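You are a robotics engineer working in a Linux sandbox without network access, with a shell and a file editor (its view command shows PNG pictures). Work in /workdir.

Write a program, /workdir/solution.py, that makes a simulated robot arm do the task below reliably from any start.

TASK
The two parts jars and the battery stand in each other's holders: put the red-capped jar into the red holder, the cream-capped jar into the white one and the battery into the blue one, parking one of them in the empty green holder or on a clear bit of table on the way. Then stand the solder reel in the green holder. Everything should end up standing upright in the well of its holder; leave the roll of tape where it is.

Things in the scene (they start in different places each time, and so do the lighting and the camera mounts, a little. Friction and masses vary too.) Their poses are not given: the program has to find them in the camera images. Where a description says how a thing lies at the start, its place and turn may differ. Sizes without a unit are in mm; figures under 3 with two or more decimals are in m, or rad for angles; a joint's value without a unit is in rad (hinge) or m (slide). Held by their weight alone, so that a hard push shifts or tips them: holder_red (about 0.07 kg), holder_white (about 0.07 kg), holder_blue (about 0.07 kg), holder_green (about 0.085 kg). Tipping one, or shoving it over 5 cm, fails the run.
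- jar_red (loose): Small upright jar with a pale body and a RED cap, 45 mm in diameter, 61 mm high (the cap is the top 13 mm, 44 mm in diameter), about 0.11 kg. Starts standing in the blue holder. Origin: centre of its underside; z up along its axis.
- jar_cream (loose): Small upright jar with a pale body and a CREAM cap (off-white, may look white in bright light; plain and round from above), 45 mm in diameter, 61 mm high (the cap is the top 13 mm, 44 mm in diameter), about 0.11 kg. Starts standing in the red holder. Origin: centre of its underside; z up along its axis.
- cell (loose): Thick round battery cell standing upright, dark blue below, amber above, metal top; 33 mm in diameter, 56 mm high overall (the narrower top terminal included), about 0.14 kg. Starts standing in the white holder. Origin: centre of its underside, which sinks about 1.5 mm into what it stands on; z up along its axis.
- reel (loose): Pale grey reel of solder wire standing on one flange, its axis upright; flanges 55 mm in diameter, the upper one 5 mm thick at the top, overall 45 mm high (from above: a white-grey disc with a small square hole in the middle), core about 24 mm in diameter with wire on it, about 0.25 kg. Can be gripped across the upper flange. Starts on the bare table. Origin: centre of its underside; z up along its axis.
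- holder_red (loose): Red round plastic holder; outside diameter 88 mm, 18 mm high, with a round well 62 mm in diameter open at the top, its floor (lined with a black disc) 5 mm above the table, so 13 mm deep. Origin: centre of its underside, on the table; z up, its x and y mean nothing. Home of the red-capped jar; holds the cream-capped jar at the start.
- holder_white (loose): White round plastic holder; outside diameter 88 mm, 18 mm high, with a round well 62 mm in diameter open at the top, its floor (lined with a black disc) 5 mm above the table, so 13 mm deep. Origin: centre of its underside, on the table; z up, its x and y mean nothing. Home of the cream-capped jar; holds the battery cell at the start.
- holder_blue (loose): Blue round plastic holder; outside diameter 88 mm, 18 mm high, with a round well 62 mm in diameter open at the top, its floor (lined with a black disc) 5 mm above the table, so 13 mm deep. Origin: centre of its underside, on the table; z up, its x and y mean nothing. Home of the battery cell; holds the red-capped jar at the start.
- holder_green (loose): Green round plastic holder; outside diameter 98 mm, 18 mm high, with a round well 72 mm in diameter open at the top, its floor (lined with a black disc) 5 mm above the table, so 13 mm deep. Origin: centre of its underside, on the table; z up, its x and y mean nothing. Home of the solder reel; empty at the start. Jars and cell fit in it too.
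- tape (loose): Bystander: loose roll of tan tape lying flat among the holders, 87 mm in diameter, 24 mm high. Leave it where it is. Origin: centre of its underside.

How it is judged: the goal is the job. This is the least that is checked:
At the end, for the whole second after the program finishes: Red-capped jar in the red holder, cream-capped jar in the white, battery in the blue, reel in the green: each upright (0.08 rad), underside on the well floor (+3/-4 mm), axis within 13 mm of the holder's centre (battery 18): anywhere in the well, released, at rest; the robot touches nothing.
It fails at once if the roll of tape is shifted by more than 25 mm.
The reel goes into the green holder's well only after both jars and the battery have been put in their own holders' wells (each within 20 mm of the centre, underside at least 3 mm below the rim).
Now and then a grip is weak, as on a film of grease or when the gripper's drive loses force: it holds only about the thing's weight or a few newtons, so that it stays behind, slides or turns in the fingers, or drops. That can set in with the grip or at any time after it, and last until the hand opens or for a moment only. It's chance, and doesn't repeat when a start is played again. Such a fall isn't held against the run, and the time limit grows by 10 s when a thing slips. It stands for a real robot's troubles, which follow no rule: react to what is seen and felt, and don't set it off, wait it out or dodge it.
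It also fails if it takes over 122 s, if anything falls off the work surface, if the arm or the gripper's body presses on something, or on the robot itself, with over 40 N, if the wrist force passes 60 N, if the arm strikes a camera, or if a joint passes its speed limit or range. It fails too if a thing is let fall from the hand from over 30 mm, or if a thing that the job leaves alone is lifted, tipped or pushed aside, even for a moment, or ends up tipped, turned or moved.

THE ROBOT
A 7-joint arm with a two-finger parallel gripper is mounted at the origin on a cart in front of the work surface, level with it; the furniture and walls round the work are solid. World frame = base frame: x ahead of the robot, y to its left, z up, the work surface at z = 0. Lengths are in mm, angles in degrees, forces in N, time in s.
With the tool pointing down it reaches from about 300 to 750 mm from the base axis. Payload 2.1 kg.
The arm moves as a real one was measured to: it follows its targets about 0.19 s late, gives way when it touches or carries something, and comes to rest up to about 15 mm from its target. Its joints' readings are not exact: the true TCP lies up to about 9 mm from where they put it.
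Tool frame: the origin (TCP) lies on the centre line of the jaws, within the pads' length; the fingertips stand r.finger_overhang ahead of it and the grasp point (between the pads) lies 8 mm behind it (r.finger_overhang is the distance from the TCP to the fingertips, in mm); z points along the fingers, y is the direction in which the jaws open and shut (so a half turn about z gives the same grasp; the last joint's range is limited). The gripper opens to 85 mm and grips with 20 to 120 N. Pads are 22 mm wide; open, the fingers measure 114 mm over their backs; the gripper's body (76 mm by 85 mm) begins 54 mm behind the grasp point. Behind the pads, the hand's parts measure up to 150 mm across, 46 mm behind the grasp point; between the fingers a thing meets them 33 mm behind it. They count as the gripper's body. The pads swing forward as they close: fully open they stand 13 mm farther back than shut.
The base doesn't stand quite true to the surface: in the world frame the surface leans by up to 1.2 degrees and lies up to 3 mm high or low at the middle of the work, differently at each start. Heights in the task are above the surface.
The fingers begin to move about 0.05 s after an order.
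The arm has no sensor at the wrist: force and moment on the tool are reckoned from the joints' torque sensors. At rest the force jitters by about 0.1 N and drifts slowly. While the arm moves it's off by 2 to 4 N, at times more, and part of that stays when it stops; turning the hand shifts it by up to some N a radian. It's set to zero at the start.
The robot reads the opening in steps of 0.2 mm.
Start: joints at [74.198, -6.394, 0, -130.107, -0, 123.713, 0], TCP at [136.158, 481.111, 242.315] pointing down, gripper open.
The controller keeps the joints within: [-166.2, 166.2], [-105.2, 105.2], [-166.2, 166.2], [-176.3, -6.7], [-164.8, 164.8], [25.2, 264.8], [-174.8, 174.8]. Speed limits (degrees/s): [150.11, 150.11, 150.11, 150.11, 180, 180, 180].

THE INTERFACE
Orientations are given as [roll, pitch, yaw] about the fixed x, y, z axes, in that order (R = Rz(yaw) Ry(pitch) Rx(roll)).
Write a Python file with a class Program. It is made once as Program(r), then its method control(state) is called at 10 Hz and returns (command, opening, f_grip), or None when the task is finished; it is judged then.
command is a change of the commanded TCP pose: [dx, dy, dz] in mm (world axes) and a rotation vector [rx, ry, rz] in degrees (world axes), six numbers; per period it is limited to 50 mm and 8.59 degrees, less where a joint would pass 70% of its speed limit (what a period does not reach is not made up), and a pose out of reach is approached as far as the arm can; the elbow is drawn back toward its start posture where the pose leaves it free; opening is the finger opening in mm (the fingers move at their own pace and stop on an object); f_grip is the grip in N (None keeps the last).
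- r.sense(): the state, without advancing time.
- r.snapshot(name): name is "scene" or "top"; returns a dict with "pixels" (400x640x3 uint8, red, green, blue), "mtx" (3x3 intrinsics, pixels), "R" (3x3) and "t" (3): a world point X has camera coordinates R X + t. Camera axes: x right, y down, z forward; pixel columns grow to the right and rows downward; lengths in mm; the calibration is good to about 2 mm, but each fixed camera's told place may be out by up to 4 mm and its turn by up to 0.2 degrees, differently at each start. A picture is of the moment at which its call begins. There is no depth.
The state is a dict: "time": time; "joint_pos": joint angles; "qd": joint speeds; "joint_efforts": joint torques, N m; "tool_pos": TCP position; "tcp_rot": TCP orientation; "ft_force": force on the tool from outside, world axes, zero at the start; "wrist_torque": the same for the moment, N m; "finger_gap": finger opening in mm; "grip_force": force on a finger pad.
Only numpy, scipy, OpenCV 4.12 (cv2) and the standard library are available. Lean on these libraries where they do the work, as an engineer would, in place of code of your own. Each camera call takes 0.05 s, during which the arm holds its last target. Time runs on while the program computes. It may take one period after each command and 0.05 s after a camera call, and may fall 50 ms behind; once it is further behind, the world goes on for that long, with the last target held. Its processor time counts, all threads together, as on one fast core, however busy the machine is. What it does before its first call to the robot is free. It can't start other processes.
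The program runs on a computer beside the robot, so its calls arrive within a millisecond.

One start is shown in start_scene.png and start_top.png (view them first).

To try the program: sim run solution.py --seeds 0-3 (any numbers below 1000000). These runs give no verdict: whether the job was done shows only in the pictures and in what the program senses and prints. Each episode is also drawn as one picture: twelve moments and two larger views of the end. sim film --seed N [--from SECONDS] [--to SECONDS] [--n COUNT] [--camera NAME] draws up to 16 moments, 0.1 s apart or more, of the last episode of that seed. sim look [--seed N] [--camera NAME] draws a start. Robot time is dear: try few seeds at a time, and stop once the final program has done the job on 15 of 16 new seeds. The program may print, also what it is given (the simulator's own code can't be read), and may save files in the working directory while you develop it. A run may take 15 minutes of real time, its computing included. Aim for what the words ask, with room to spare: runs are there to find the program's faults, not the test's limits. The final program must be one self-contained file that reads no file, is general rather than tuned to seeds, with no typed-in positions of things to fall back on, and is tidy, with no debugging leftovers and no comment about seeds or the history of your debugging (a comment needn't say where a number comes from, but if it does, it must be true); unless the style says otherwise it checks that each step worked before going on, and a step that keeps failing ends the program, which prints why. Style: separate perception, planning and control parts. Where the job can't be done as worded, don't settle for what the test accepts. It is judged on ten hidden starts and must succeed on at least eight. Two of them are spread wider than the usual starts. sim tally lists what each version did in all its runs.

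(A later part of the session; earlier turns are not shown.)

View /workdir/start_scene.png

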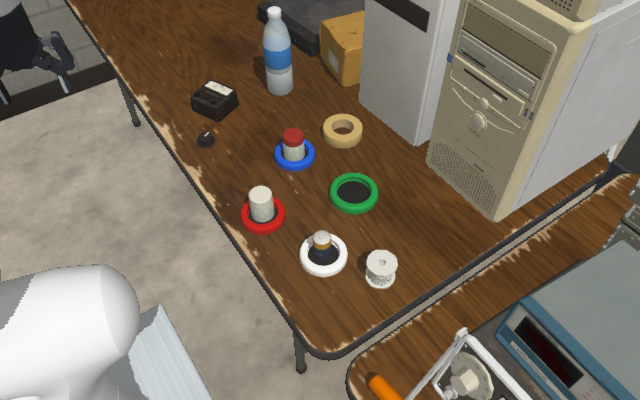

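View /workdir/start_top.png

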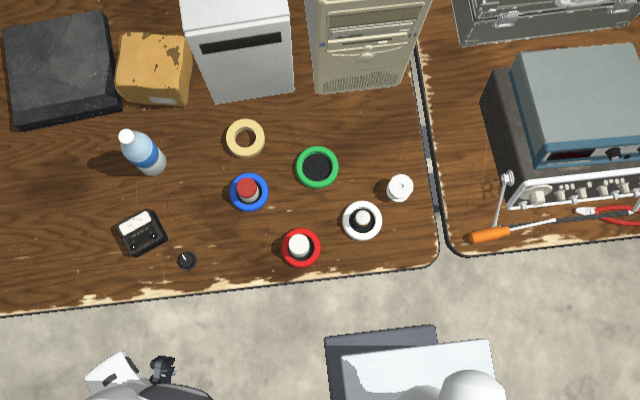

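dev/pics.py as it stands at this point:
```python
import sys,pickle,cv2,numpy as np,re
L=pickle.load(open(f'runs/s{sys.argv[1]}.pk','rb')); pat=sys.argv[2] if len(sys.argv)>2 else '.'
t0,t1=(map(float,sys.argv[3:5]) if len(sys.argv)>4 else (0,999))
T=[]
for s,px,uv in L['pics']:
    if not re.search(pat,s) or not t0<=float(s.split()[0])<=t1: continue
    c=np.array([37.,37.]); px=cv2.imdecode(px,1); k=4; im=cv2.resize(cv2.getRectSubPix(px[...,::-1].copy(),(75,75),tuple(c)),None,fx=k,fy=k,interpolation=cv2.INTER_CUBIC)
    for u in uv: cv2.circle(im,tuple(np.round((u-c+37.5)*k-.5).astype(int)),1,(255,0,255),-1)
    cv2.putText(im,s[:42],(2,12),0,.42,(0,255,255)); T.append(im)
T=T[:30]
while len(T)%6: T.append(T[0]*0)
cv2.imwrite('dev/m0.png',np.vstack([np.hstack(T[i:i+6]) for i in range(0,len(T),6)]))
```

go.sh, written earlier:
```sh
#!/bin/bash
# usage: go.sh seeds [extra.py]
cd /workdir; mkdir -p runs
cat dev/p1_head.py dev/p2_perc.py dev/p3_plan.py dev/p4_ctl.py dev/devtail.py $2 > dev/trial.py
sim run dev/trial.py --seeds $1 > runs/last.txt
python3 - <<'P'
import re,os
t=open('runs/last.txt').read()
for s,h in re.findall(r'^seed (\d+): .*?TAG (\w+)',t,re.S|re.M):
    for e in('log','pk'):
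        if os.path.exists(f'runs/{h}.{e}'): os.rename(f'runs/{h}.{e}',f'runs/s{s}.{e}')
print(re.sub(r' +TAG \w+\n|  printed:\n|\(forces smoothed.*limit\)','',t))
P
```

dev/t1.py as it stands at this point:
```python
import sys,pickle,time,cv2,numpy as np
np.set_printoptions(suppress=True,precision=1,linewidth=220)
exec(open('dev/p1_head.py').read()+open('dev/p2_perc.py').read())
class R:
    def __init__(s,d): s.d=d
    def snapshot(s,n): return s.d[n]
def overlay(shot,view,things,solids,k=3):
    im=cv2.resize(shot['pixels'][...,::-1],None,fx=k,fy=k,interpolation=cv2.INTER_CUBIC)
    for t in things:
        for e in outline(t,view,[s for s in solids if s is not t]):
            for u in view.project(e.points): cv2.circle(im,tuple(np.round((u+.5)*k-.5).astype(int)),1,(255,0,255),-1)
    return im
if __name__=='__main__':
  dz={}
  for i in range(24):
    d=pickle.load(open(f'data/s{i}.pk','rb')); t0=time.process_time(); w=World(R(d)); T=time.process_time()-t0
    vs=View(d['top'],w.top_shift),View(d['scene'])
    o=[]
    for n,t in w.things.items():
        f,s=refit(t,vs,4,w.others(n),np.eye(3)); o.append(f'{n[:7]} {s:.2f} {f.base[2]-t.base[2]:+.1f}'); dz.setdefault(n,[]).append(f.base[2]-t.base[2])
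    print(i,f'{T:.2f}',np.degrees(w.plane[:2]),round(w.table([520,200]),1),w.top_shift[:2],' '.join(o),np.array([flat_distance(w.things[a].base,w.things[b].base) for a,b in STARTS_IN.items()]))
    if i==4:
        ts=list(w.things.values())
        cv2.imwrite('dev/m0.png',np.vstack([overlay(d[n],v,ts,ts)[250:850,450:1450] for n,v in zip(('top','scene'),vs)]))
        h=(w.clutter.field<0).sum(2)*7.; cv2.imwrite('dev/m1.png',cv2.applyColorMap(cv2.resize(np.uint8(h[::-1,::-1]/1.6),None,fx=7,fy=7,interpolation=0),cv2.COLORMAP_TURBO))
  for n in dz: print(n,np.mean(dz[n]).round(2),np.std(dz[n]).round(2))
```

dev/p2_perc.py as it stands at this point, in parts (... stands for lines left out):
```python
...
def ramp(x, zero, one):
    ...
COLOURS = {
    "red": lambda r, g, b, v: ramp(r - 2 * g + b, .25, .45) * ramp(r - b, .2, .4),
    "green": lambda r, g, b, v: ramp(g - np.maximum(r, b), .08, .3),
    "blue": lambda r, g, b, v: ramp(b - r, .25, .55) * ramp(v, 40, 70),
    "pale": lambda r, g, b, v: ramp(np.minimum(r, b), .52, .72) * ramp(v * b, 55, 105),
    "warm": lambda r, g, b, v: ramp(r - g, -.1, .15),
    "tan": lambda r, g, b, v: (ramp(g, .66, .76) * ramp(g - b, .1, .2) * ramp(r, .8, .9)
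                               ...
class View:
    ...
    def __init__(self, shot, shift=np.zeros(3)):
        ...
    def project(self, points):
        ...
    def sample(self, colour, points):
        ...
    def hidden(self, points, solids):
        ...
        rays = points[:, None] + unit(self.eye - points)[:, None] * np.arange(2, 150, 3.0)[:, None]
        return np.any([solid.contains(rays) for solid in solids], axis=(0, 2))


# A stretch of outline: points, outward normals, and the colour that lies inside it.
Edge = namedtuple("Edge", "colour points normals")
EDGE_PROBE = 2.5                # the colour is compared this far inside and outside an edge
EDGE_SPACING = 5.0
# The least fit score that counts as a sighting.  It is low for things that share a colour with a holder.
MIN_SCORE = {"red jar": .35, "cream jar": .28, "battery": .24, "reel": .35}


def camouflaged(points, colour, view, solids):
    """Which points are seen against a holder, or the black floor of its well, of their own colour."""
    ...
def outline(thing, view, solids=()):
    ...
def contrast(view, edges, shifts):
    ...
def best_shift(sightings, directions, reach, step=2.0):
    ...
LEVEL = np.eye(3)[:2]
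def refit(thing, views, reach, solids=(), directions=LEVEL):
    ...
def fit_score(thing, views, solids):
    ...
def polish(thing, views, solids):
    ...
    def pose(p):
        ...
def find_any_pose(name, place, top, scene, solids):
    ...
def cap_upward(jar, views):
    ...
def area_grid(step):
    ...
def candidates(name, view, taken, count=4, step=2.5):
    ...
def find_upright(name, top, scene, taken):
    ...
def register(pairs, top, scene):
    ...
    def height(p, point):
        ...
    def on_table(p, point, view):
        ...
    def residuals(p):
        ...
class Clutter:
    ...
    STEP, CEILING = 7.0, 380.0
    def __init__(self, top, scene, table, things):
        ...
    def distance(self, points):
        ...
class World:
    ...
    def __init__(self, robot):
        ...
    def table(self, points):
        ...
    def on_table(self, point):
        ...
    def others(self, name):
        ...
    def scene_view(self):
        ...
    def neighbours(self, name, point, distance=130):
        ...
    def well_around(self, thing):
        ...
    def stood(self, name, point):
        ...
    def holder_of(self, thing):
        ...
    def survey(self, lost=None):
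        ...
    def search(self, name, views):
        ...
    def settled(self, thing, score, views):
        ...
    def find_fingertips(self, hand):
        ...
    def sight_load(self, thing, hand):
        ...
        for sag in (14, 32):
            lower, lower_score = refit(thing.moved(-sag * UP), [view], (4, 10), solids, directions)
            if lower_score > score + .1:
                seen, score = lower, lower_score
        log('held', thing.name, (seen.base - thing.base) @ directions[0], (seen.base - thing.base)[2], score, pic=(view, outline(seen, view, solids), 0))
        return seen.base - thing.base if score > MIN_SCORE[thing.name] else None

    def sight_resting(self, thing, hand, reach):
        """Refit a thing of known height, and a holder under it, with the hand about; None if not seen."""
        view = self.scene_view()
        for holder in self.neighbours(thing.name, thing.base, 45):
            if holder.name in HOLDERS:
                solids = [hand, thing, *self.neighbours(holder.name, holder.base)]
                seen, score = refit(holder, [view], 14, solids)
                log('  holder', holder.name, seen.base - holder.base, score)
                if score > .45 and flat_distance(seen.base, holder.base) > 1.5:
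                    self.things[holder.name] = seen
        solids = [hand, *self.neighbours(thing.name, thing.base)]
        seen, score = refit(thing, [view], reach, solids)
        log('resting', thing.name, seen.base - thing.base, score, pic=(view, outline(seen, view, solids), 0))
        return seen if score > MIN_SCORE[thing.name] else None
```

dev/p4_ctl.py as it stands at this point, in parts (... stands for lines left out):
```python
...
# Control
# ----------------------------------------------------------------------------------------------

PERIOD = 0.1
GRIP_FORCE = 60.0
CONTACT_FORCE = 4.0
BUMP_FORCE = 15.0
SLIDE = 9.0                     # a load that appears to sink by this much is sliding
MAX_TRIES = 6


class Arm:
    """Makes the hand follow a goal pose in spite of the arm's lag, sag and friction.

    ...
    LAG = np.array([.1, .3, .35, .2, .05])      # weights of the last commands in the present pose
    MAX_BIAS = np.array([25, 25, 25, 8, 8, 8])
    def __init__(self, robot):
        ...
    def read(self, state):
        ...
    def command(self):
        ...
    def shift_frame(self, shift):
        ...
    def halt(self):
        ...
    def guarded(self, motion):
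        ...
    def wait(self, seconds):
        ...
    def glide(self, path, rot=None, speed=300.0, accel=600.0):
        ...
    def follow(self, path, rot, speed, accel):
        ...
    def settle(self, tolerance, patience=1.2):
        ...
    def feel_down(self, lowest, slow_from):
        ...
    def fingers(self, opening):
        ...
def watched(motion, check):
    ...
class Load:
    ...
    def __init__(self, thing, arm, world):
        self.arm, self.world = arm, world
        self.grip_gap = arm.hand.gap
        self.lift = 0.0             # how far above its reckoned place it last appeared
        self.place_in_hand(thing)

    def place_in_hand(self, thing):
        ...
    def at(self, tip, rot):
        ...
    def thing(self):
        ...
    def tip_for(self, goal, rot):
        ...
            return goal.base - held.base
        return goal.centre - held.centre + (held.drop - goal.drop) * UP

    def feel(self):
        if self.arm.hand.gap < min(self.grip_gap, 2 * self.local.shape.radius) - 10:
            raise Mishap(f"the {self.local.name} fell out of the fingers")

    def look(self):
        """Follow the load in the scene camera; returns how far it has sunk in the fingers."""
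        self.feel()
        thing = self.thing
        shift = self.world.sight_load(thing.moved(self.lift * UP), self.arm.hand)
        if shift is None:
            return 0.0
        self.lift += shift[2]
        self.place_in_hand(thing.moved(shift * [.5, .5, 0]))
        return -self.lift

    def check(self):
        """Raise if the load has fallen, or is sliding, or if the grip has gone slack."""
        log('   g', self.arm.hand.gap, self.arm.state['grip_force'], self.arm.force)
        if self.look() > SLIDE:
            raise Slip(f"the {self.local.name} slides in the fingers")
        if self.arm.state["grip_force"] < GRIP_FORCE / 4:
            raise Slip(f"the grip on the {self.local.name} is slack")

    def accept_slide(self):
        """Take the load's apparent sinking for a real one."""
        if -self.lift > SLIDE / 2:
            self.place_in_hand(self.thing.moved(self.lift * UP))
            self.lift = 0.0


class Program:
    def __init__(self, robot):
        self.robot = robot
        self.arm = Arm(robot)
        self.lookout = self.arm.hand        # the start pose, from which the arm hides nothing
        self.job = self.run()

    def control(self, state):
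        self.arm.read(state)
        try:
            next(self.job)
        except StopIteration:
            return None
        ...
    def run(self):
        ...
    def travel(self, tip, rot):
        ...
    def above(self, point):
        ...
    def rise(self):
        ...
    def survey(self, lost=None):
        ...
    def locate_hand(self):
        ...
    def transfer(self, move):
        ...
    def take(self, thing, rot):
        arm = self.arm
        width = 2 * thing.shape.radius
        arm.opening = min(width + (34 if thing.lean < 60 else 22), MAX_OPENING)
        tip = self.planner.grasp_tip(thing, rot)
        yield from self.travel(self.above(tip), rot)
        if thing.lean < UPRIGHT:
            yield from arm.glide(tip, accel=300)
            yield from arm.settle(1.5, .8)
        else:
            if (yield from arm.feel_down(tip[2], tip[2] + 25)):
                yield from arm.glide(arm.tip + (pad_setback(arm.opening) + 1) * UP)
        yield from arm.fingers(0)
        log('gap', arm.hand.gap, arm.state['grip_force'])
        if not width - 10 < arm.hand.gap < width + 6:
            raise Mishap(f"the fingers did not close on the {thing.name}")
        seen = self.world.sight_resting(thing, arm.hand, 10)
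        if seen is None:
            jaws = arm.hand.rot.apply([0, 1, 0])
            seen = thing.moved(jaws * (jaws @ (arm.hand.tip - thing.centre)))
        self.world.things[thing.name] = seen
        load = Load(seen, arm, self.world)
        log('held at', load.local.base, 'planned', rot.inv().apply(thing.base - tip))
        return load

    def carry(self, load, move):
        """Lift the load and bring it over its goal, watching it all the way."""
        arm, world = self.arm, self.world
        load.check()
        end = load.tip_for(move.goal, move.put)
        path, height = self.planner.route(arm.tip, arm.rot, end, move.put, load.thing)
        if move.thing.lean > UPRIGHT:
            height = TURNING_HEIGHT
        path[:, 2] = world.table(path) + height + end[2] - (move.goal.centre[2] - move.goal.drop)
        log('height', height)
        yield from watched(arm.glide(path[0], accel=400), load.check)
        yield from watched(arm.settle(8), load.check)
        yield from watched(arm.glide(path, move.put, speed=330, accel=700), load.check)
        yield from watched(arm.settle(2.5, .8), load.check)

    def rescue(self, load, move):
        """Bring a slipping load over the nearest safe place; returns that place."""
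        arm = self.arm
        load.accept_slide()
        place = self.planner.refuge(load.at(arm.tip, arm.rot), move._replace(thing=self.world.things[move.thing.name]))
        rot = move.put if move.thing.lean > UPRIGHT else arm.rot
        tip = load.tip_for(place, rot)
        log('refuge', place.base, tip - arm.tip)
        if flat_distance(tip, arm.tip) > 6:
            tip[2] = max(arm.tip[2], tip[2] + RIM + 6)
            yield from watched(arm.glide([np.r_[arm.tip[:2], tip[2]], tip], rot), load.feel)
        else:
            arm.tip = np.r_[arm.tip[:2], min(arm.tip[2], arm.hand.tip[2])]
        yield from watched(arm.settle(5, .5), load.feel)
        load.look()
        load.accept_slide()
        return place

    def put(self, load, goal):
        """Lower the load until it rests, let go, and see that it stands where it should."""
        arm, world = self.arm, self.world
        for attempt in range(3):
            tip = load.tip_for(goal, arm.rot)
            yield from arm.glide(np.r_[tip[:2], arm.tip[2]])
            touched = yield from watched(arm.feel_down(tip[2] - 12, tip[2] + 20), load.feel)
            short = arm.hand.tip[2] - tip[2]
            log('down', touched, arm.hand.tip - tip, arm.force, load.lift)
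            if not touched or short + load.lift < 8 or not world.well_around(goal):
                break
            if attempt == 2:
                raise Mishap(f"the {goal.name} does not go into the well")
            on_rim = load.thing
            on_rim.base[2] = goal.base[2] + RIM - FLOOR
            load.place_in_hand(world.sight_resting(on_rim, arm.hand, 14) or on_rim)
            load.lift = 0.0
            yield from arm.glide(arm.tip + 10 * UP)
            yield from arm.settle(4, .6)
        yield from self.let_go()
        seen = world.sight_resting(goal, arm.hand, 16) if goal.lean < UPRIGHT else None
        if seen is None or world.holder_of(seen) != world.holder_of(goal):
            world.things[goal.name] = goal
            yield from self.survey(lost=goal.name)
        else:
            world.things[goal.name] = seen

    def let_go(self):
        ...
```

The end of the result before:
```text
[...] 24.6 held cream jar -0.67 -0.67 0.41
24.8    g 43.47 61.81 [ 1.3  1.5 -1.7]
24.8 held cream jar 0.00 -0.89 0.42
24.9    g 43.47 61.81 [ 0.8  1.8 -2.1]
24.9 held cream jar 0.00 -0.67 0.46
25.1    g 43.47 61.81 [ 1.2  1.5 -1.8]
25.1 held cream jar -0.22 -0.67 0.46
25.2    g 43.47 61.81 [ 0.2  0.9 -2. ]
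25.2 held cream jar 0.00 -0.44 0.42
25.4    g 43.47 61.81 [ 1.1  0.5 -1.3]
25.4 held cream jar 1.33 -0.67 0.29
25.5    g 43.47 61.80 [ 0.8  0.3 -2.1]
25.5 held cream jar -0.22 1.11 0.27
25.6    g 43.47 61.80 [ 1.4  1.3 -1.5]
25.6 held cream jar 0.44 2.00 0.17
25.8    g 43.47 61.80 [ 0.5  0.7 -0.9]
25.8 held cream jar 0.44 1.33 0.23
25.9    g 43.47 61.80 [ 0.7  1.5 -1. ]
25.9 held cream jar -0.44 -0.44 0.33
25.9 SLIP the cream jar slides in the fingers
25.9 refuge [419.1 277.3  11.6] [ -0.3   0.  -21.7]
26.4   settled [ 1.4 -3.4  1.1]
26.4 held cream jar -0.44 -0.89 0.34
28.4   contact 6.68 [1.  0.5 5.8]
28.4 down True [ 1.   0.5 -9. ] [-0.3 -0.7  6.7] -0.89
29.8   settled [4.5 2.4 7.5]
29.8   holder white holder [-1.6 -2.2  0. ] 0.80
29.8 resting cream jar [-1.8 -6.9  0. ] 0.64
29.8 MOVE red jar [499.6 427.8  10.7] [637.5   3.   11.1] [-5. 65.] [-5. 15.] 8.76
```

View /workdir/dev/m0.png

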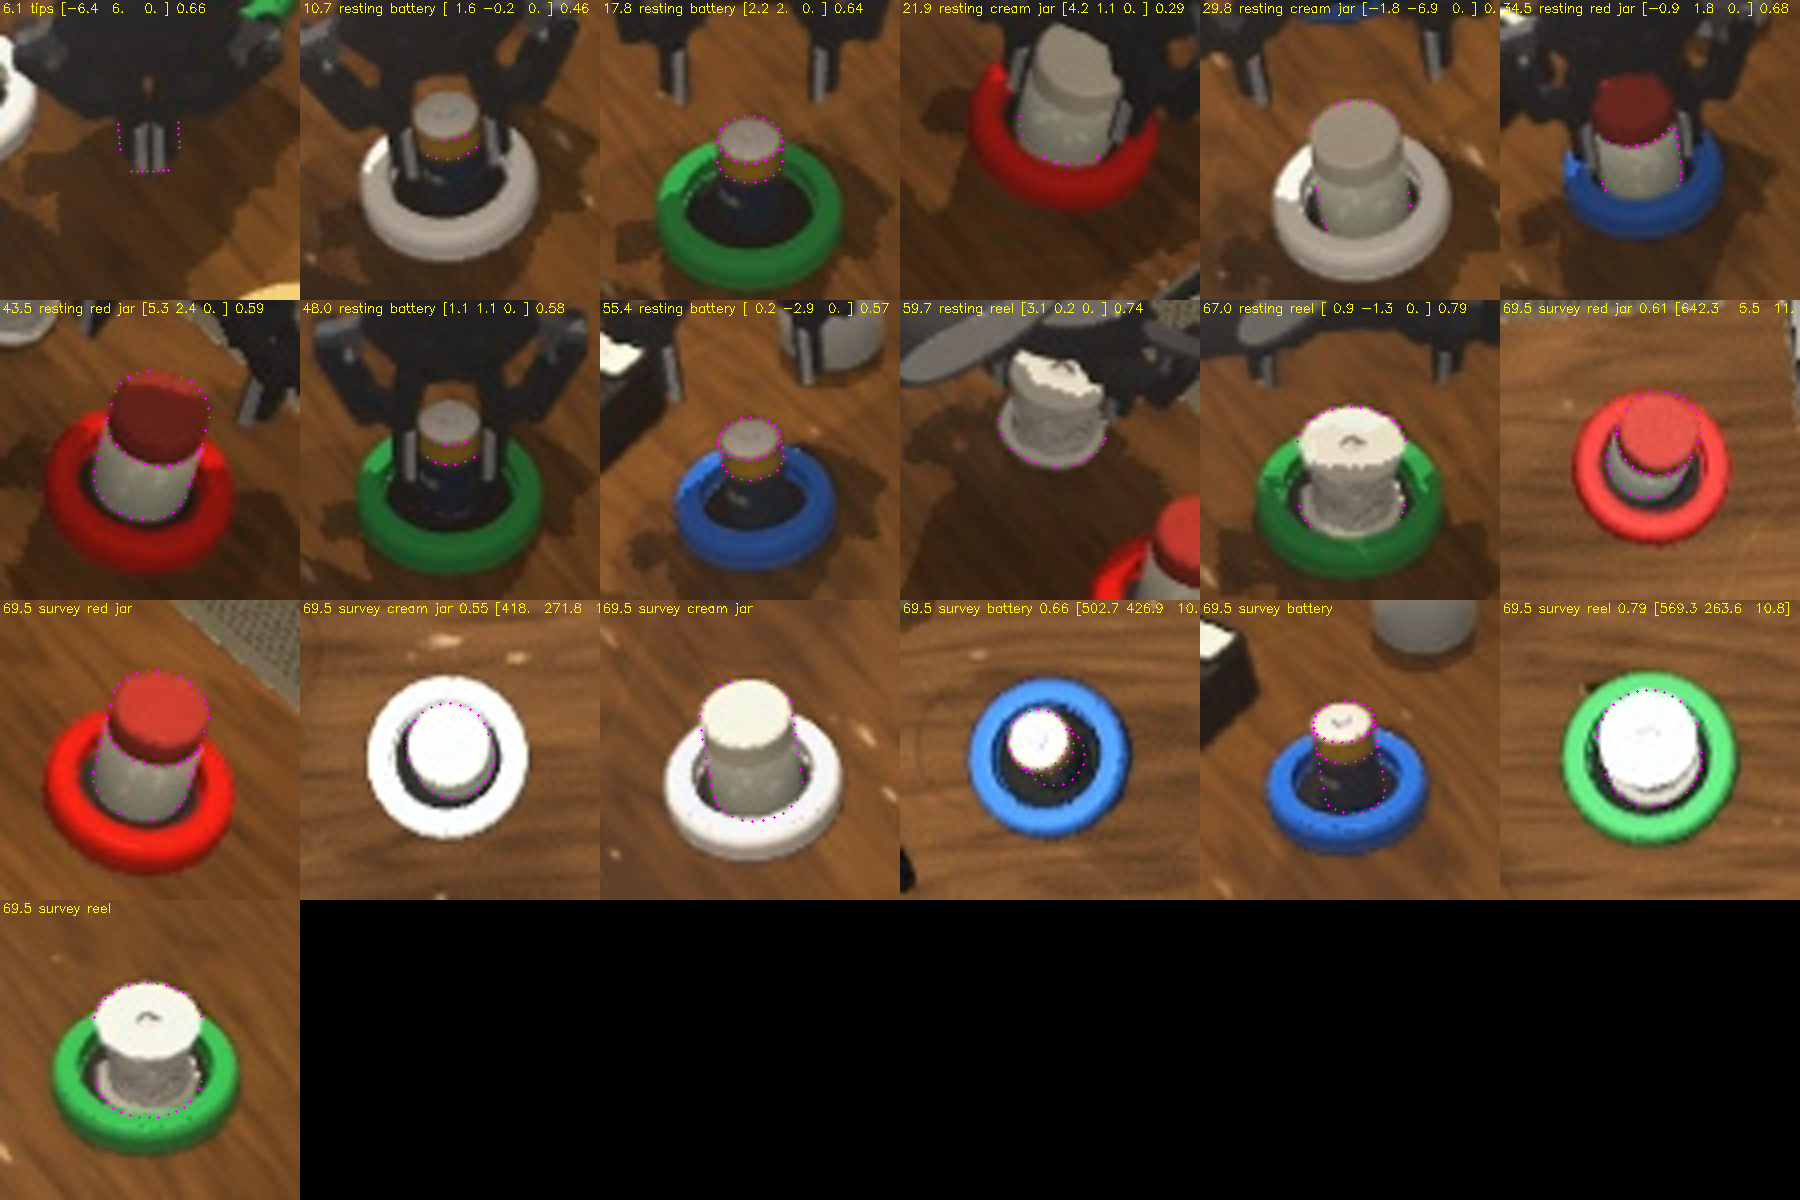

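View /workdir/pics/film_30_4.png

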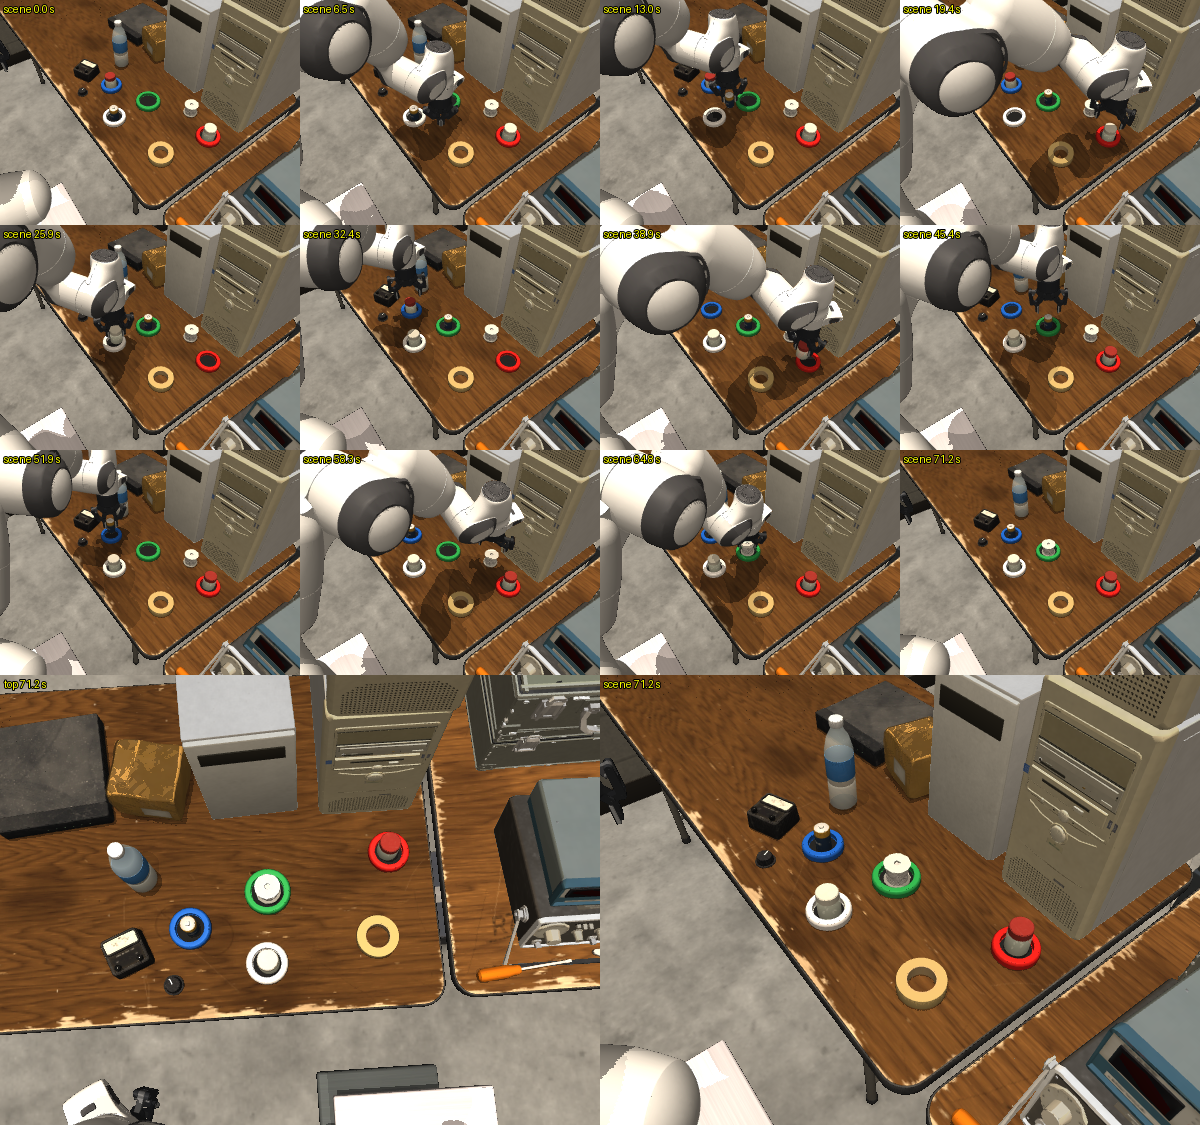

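```bash
cd /workdir; python3 - <<'E'
s=open('dev/p2_perc.py').read()
s=s.replace("def sight_resting(self, thing, hand, reach):","def sight_resting(self, thing, hand, reach, directions=LEVEL):").replace("seen, score = refit(thing, [view], reach, solids)\n","seen, score = refit(thing, [view], reach, solids, directions)\n")
s=s.replace("EDGE_SPACING = 5.0","EDGE_SPACING = 4.0")
open('dev/p2_perc.py','w').write(s)
s=open('dev/p4_ctl.py').read()
s=s.replace('''        seen = self.world.sight_resting(thing, arm.hand, 10)
        if seen is None:
            jaws = arm.hand.rot.apply([0, 1, 0])
            seen = thing.moved(jaws * (jaws @ (arm.hand.tip - thing.centre)))
''','''        jaws = unit(arm.hand.rot.apply([0, 1, 0]) * [1, 1, 0])
        between = thing.moved(jaws * (jaws @ (arm.hand.tip - thing.centre)))
        seen = self.world.sight_resting(between, arm.hand, 8, [jaws]) or between
''')
a=s.index('    def look(self):');b=s.index('class Program')
s=s[:a]+'''    def look(self):
        """Follow the load in the scene camera."""
        self.feel()
        thing = self.thing
        shift = self.world.sight_load(thing.moved(self.lift * UP), self.arm.hand)
        if shift is not None:
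            self.lift += shift[2]
            self.place_in_hand(thing.moved(shift * [.5, .5, 0]))

    @property
    def has_slid(self):
        """Whether it has sunk by more than the arm's readings can have drifted on the way."""
        return -self.lift > SLIDE + DRIFT * flat_distance(self.arm.hand.tip, self.taken_at)

    def check(self):
        """Raise if the load has fallen, or is sliding, or if the grip has gone slack."""
        log('   g', self.arm.hand.gap, self.arm.state['grip_force'], self.arm.force, self.lift)
        self.look()
        if self.has_slid:
            raise Slip(f"the {self.local.name} slides in the fingers")
        if self.arm.state["grip_force"] < GRIP_FORCE / 4:
            raise Slip(f"the grip on the {self.local.name} is slack")

    def update(self, slipping):
        """Move the load's reckoned place onto its line of sight: straight down if it is slipping."""
        shift = self.lift * UP
        if not slipping:
            sight = unit(self.world.scene_eye - self.thing.base)
            shift -= (shift @ sight) * sight
        self.place_in_hand(self.thing.moved(shift))
        self.lift = 0.0


'''+s[b:]
s=s.replace("        self.grip_gap = arm.hand.gap\n","        self.grip_gap, self.taken_at = arm.hand.gap, arm.hand.tip\n")
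s=s.replace("load.accept_slide()","load.update(slipping=True)")
s=s.replace("        yield from watched(arm.settle(2.5, .8), load.check)\n","        yield from watched(arm.settle(2.5, .8), load.check)\n        log('lift', load.lift)\n        load.update(slipping=False)\n")
s=s.replace("short + load.lift < 8","short < 8").replace("            load.lift = 0.0\n            yield","            yield")
s=s.replace("SLIDE = 9.0                     # a load that appears to sink by this much is sliding","SLIDE = 6.0                     # a load that appears to sink by this much is sliding ...\nDRIFT = 0.018                   # ... after allowing for the readings' drift per mm carried")
open('dev/p4_ctl.py','w').write(s)
E
cat > dev/sum.sh <<'E'
for s in "$@"; do echo == $s; grep -E 'offset|down|lift|SLIP|MISHAP|survey.*\[' runs/s$s.log | sed 's/\[0. 0. 1.\]//' | awk '{printf "%s%s",$0,($2=="lift"?" ; ":"\n")}'; grep -E 'resting' runs/s$s.log | cut -d' ' -f3- | paste - -; done
E
dev/go.sh 5-10; bash dev/sum.sh 5 6 7 8 9 10
```

```text
seed 5: ran (72.21 s, 0.76 s of it while the program computed)
  peaks : {'wrist_N': 7.64, 'joint_speed': 0.27}
    26.3 s: the cream jar slides in the fingers; putting it down.
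    Done: everything stands in its holder.
seed 6: ran (73.49 s, 0.94 s of it while the program computed)
  peaks : {'wrist_N': 8.05, 'joint_speed': 0.35}
    Done: everything stands in its holder.
seed 7: ran (72.43 s, 0.78 s of it while the program computed)
  peaks : {'wrist_N': 11.29, 'joint_speed': 0.35}
    26.7 s: the cream jar slides in the fingers; putting it down.
    Done: everything stands in its holder.
seed 8: ran (69.72 s, 0.77 s of it while the program computed)
  peaks : {'wrist_N': 10.65, 'joint_speed': 0.36}
    25.9 s: the cream jar slides in the fingers; putting it down.
    Done: everything stands in its holder.
seed 9: ran (37.26 s, 4.36 s of it while the program computed)
  peaks : {'wrist_N': 23.05, 'joint_speed': 0.27}
    12.4 s: the grip on the battery is slack; putting it down.
    24.0 s: the hand ran into something; looking again.
    34.9 s: the hand ran into something; looking again.
    Stopped: the hand ran into something.
seed 10: ran (73.66 s, 0.91 s of it while the program computed)
  peaks : {'wrist_N': 7.38, 'joint_speed': 0.31}
    Done: everything stands in its holder.
seed 5 drawn, picture: /workdir/pics/film_36_5.png
seed 6 drawn, picture: /workdir/pics/film_36_6.png
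seed 7 drawn, picture: /workdir/pics/film_36_7.png
seed 8 drawn, picture: /workdir/pics/film_36_8.png
seed 9 drawn, picture: /workdir/pics/film_36_9.png
seed 10 drawn, picture: /workdir/pics/film_36_10.png
6 run

== 5
6.5 offset [568.  180.    1.6] [-1.8  6.4  3.6]
16.7 lift 0.22 ; 18.1 down True [-1.1  0.1  5.1] [-2.3 -2.5  8.5] 0.00
26.3 SLIP the cream jar slides in the fingers
29.2 down False [  0.7  -0.5 -12.8] [ 1.4 -1.3 -0.2] 0.00
39.0 lift 3.78 ; 40.9 down True [1.5 0.6 1.6] [-0.3 -0.9  4.6] 0.00
51.4 lift -9.78 ; 53.9 down True [1.3 1.2 0.6] [-0.7 -1.2  5.7] 0.00
64.0 lift 7.33 ; 66.0 down True [ 1.5 -0.1  2.2] [-0.3  0.2  4.1] 0.00
70.4 survey red jar 0.60 [472.6 135.8   4.9]  red holder
70.4 survey cream jar 0.40 [636.2 259.9   8.4]  white holder
70.4 survey battery 0.68 [522.3 409.6   9.2]  blue holder
70.4 survey reel 0.82 [447.6   3.4   2.8]  green holder
battery [ 0.3 -0.4  0. ] 0.52	battery [4.  1.8 0. ] 0.72
cream jar [ 1.1 -0.8  0. ] 0.49	cream jar [-6.   1.8  0. ] 0.55
red jar [-1.3  0.8  0. ] 0.69	red jar [2.9 1.3 0. ] 0.67
battery [ 2. -2.  0.] 0.31	battery [1.8 1.6 0. ] 0.58
reel [-0.2  0.1  0. ] 0.72	reel [ 2.  -0.2  0. ] 0.87
== 6
6.6 offset [624.  196.    0.4] [ 2.  11.6  0.3]
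15.6 lift 2.67 ; 17.6 down True [ 1.6  0.4 -0.1] [-1.  -0.3  3.3] 0.00
28.9 lift 0.67 ; 30.7 down True [ 0.5 -0.2  0.6] [-0.5 -0.6  4.3] 0.00
41.9 lift -1.56 ; 44.6 down True [ 1.6  1.1 -0.3] [-1.4 -1.   5.2] 0.00
53.6 lift 2.89 ; 55.6 down True [0.8 0.8 0.4] [-0.7 -1.4  3.5] 0.00
65.9 lift -0.22 ; 67.8 down True [1.3 0.5 0.5] [-1.2  0.2  3.8] 0.00
71.5 survey red jar 0.60 [528.6 405.3   6.7]  red holder
71.5 survey cream jar 0.58 [452.   93.8   6.7]  white holder
71.5 survey battery 0.68 [570.7  76.    5.6]  blue holder
71.5 survey reel 0.77 [516.8 201.8   6.4]  green holder
battery [ 2.  -1.4  0. ] 0.29	battery [2. 0. 0.] 0.69
cream jar [-2.1  1.2  0. ] 0.21	cream jar [1.8 0.9 0. ] 0.68
red jar [ 1.1 -1.1  0. ] 0.74	red jar [1.8 0.  0. ] 0.66
battery [ 0.2 -0.1  0. ] 0.71	battery [1.1 1.1 0. ] 0.66
reel [-0.3  0.3  0. ] 0.74	reel [2.  0.7 0. ] 0.81
== 7
5.1 offset [440.  172.   -1.8] [-2.9  7.3 -1.2]
15.3 lift 2.22 ; 17.1 down True [0.7 0.  1.4] [-2.4 -2.5  6.6] 0.00
26.7 SLIP the cream jar slides in the fingers
29.5 down True [ 0.6  0.5 -6.8] [-2.2 -1.5  9.4] 0.00
40.5 lift 6.44 ; 42.7 down True [-0.5 -0.3  1.6] [-3.8 -1.2 17.2] 0.00
53.0 lift 0.22 ; 54.8 down True [ 1.1  0.4 -1.2] [-2.6 -1.3  3. ] 0.00
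64.7 lift 1.78 ; 66.6 down True [1.6 0.6 1.4] [-1.6 -2.1  2.6] 0.00
70.7 survey red jar 0.58 [560.5 -20.2   0.5]  red holder
70.7 survey cream jar 0.51 [550.  388.6   7.4]  white holder
70.7 survey battery 0.70 [447.5 276.1   5. ]  blue holder
70.7 survey reel 0.78 [637.7 225.6   5. ]  green holder
battery [-2.7  1.6  0. ] 0.60	battery [2.  1.1 0. ] 0.43
cream jar [ 0.3 -0.3  0. ] 0.39	cream jar [ 0.  -1.6  0. ] 0.38
red jar [-0.2  0.1  0. ] 0.54	red jar [1.8 0.2 0. ] 0.67
battery [-0.2  0.4  0. ] 0.59	battery [ 0.4 -0.7  0. ] 0.51
reel [ 0.8 -0.8  0. ] 0.57	reel [2.  0.2 0. ] 0.42
== 8
6.9 offset [552.   44.    1.3] [2.9 7.6 2.4]
16.4 lift 3.56 ; 18.2 down True [0.4 0.6 0.4] [-1.4  2.4  3.7] 0.00
25.9 SLIP the cream jar slides in the fingers
28.5 down True [ 1.7  0.5 -1.5] [-1.5  0.3  3.2] 0.00
38.3 lift -0.89 ; 40.1 down True [ 2.   0.4 -0.1] [-0.4  0.3  3.2] 0.00
49.2 lift 0.44 ; 51.1 down True [ 2.  -0.6  0.2] [-3.1  1.3  4.5] 0.00
62.0 lift -0.44 ; 63.9 down True [1.3 0.8 2.8] [-2.3  0.9  2.8] 0.00
67.9 survey red jar 0.57 [506.6 308.7   4.8]  red holder
67.9 survey cream jar 0.60 [414.9 197.2   5.8]  white holder
67.9 survey battery 0.71 [453.7  34.    6.7]  blue holder
67.9 survey reel 0.79 [570.3 156.3   5.6]  green holder
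battery [-0.4  0.2  0. ] 0.61	battery [1.6 1.3 0. ] 0.53
cream jar [-1.2  0.7  0. ] 0.22	cream jar [3.8 0.2 0. ] 0.44
red jar [ 0.9 -0.9  0. ] 0.74	red jar [2.9 0.  0. ] 0.57
battery [-0.6  0.6  0. ] 0.66	battery [ 2.7 -0.9  0. ] 0.58
reel [-2.   1.7  0. ] 0.51	reel [2.9 1.8 0. ] 0.69
== 9
6.4 offset [512.  188.    1.2] [-3.6 10.2  2.5]
12.4 SLIP the grip on the battery is slack
13.7 down False [ -1.4  -2.1 -13.8] [ 0.  -1.9 -0.4] 0.00
17.7 survey red jar 0.62 [603.5 128.4   5.3]  blue holder
17.7 survey cream jar 0.67 [623.4 -10.6   4.9]  red holder
17.7 survey reel 0.82 [456.7  55.8   1.5]  None
17.7 survey battery 0.01 [708.1 488.5  54. ] [ 0.9 -0.4  0. ] None
24.0 MISHAP the hand ran into something
27.4 survey red jar 0.62 [603.5 128.4   5.3]  blue holder
27.4 survey battery 0.20 [707.1 486.2  53.3] [ 1.  -0.3  0.1] None
27.4 survey reel 0.82 [456.6  55.8   1.5]  None
27.4 survey cream jar 0.67 [623.4 -10.5   4.9]  red holder
34.9 MISHAP the hand ran into something
battery [-2.3  1.3  0. ] 0.62	battery [-12.2  10.2   0. ] 0.17
== 10
6.2 offset [536.  308.    4.8] [-1.3 10.9  3.4]
16.1 lift -1.56 ; 18.2 down True [ 1.1  0.8 -2.8] [-2.2 -1.5  4. ] 0.00
28.9 lift 2.22 ; 30.8 down True [1.9 0.5 1.6] [-1.8  0.4  4.7] 0.00
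40.6 lift 2.67 ; 42.5 down True [1.4 1.1 0.8] [-0.3 -0.2  3.5] 0.00
52.1 lift 1.33 ; 54.0 down True [0.9 1.4 0.1] [-1.9 -0.6  3.8] 0.00
66.2 lift -3.33 ; 68.1 down True [ 0.9  0.7 -3.8] [-2.4 -0.8  2.7] 0.00
71.8 survey red jar 0.59 [641.3 302.4   8.1]  red holder
71.8 survey cream jar 0.59 [615.6  92.3   6. ]  white holder
71.8 survey battery 0.66 [514.7 446.7  11.8]  blue holder
71.8 survey reel 0.76 [410.2 370.1  12.5]  green holder
battery [ 1.6 -1.9  0. ] 0.54	battery [ 0.  -2.9  0. ] 0.67
cream jar [ 1.3 -1.8  0. ] 0.59	cream jar [4.  2.4 0. ] 0.68
red jar [-1.   0.5  0. ] 0.68	red jar [2.4 2.2 0. ] 0.65
battery [0. 0. 0.] 0.74	battery [1.8 2.  0. ] 0.58
reel [ 2.  -2.1  0. ] 0.86	reel [ 0.4 -2.7  0. ] 0.80
```

```bash
cd /workdir; awk '$1>10 && $1<20' runs/s9.log; sim film --seed 9 --from 11.6 --to 15.0 --n 12 --camera scene; python3 dev/pics.py 5 'held' 22.5 29;  awk '$1>25 && $1<27' runs/s5.log
```

View /workdir/dev/m0.png

View /workdir/pics/film_36_9.png

```text
11.8   settled [1.8 1.  0.5]
12.2 gap 31.46 60.45
12.2   holder white holder [0.2 0.2 0. ] 0.74
12.2 resting battery [-2.3  1.3  0. ] 0.62
12.2 held at [-1.9 -2.8 20. ] planned [ 0.  -0.  20.3]
12.2    g 31.46 60.45 [-0.7 -0.8  4.2] 0.00
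12.2 held battery 0.00 0.22 0.71
12.2 height 36.00
12.4    g 32.50 14.06 [-0.2 -0.9 -0.9] 0.22
12.4 held battery -0.22 0.22 0.67
12.4 SLIP the grip on the battery is slack
12.4 refuge [536.3 367.1   6.3] [ 1.9  1.1 -2.4]
12.6   settled [ 1.8  1.  -0. ]
12.6 held battery 0.00 0.00 0.67
13.7 down False [ -1.4  -2.1 -13.8] [ 0.  -1.9 -0.4] 0.00
15.0   settled [6.7 3.3 4. ]
15.0   holder white holder [-16.4 -19.6   0. ] 0.00
15.0 resting battery [-12.2  10.2   0. ] 0.17
17.7   settled [ 0.5 -2.2  1.9]
17.7 settled red jar 1.14 0.62 0.62
17.7 survey red jar 0.62 [603.5 128.4   5.3] [0. 0. 1.] blue holder
17.7 survey red jar
17.7 settled cream jar 0.29 0.67 0.67
17.7 survey cream jar 0.67 [623.4 -10.6   4.9] [0. 0. 1.] red holder
17.7 survey cream jar
17.7 settled reel 0.61 0.83 0.82
17.7 survey reel 0.82 [456.7  55.8   1.5] [0. 0. 1.] None
17.7 survey reel
17.7 search [(array([817.3, -83.9,  23.4]), 90, np.float64(0.14)), (array([772.2, 498.9,  48.2]), 90, np.float64(0.13)), (array([734.6, 479.6,  51. ]), 90, np.float64(0.2)), (array([512.6, 349.7,   5.5]), 90, np.float64(0.03)), (array([512.2, 349.5,   5.5]), 90, np.float64(0.03)), (array([395.1, 237.2,  20.5]), 72, np.float64(0.0)), (array([665.3, 299.9,  27.6]), 22, np.float64(0.1))]
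17.7 settled battery 89.41 0.20 0.04
17.7 survey battery 0.01 [708.1 488.5  54. ] [ 0.9 -0.4  0. ] None
17.7 survey battery
17.7 MOVE cream jar [623.4 -10.6   4.9] [532.4 365.5   6.3] [ 0. 30.] [ 0. 60.] 0.70
picture: /workdir/pics/part_1_9.png
25.1    g 44.30 24.61 [ 1.3 -1.6 -2.1] 2.89
25.1 held cream jar 0.00 0.67 0.45
25.2    g 44.30 24.63 [ 0.2 -1.7 -1. ] 3.56
25.2 held cream jar 0.00 1.33 0.38
25.4    g 44.30 24.62 [ 1.  -0.7 -1.3] 4.89
25.4 held cream jar 0.22 -0.44 0.54
25.5    g 44.30 24.62 [ 0.3 -1.  -0.6] 4.44
25.5 held cream jar 0.44 -0.22 0.54
25.7    g 44.30 24.61 [ 2.  -0.5 -1.1] 4.22
25.7 held cream jar 0.44 0.00 0.54
25.8    g 44.30 24.61 [ 1.4 -1.  -0.2] 4.22
25.8 held cream jar 0.44 0.00 0.57
26.0    g 44.30 24.61 [ 1.6 -1.  -1.4] 4.22
26.0 held cream jar 0.22 0.22 0.58
26.1    g 44.30 24.61 [ 2.1 -1.9 -0.8] 4.44
26.1 held cream jar -2.00 -5.33 0.43
26.3    g 44.30 24.61 [ 0.7 -0.6 -2. ] -0.89
26.3 held cream jar 3.78 -18.67 0.34
26.3 SLIP the cream jar slides in the fingers
26.3 refuge [639.8 257.7   8.5] [  7.5   9.2 -11.3]
```

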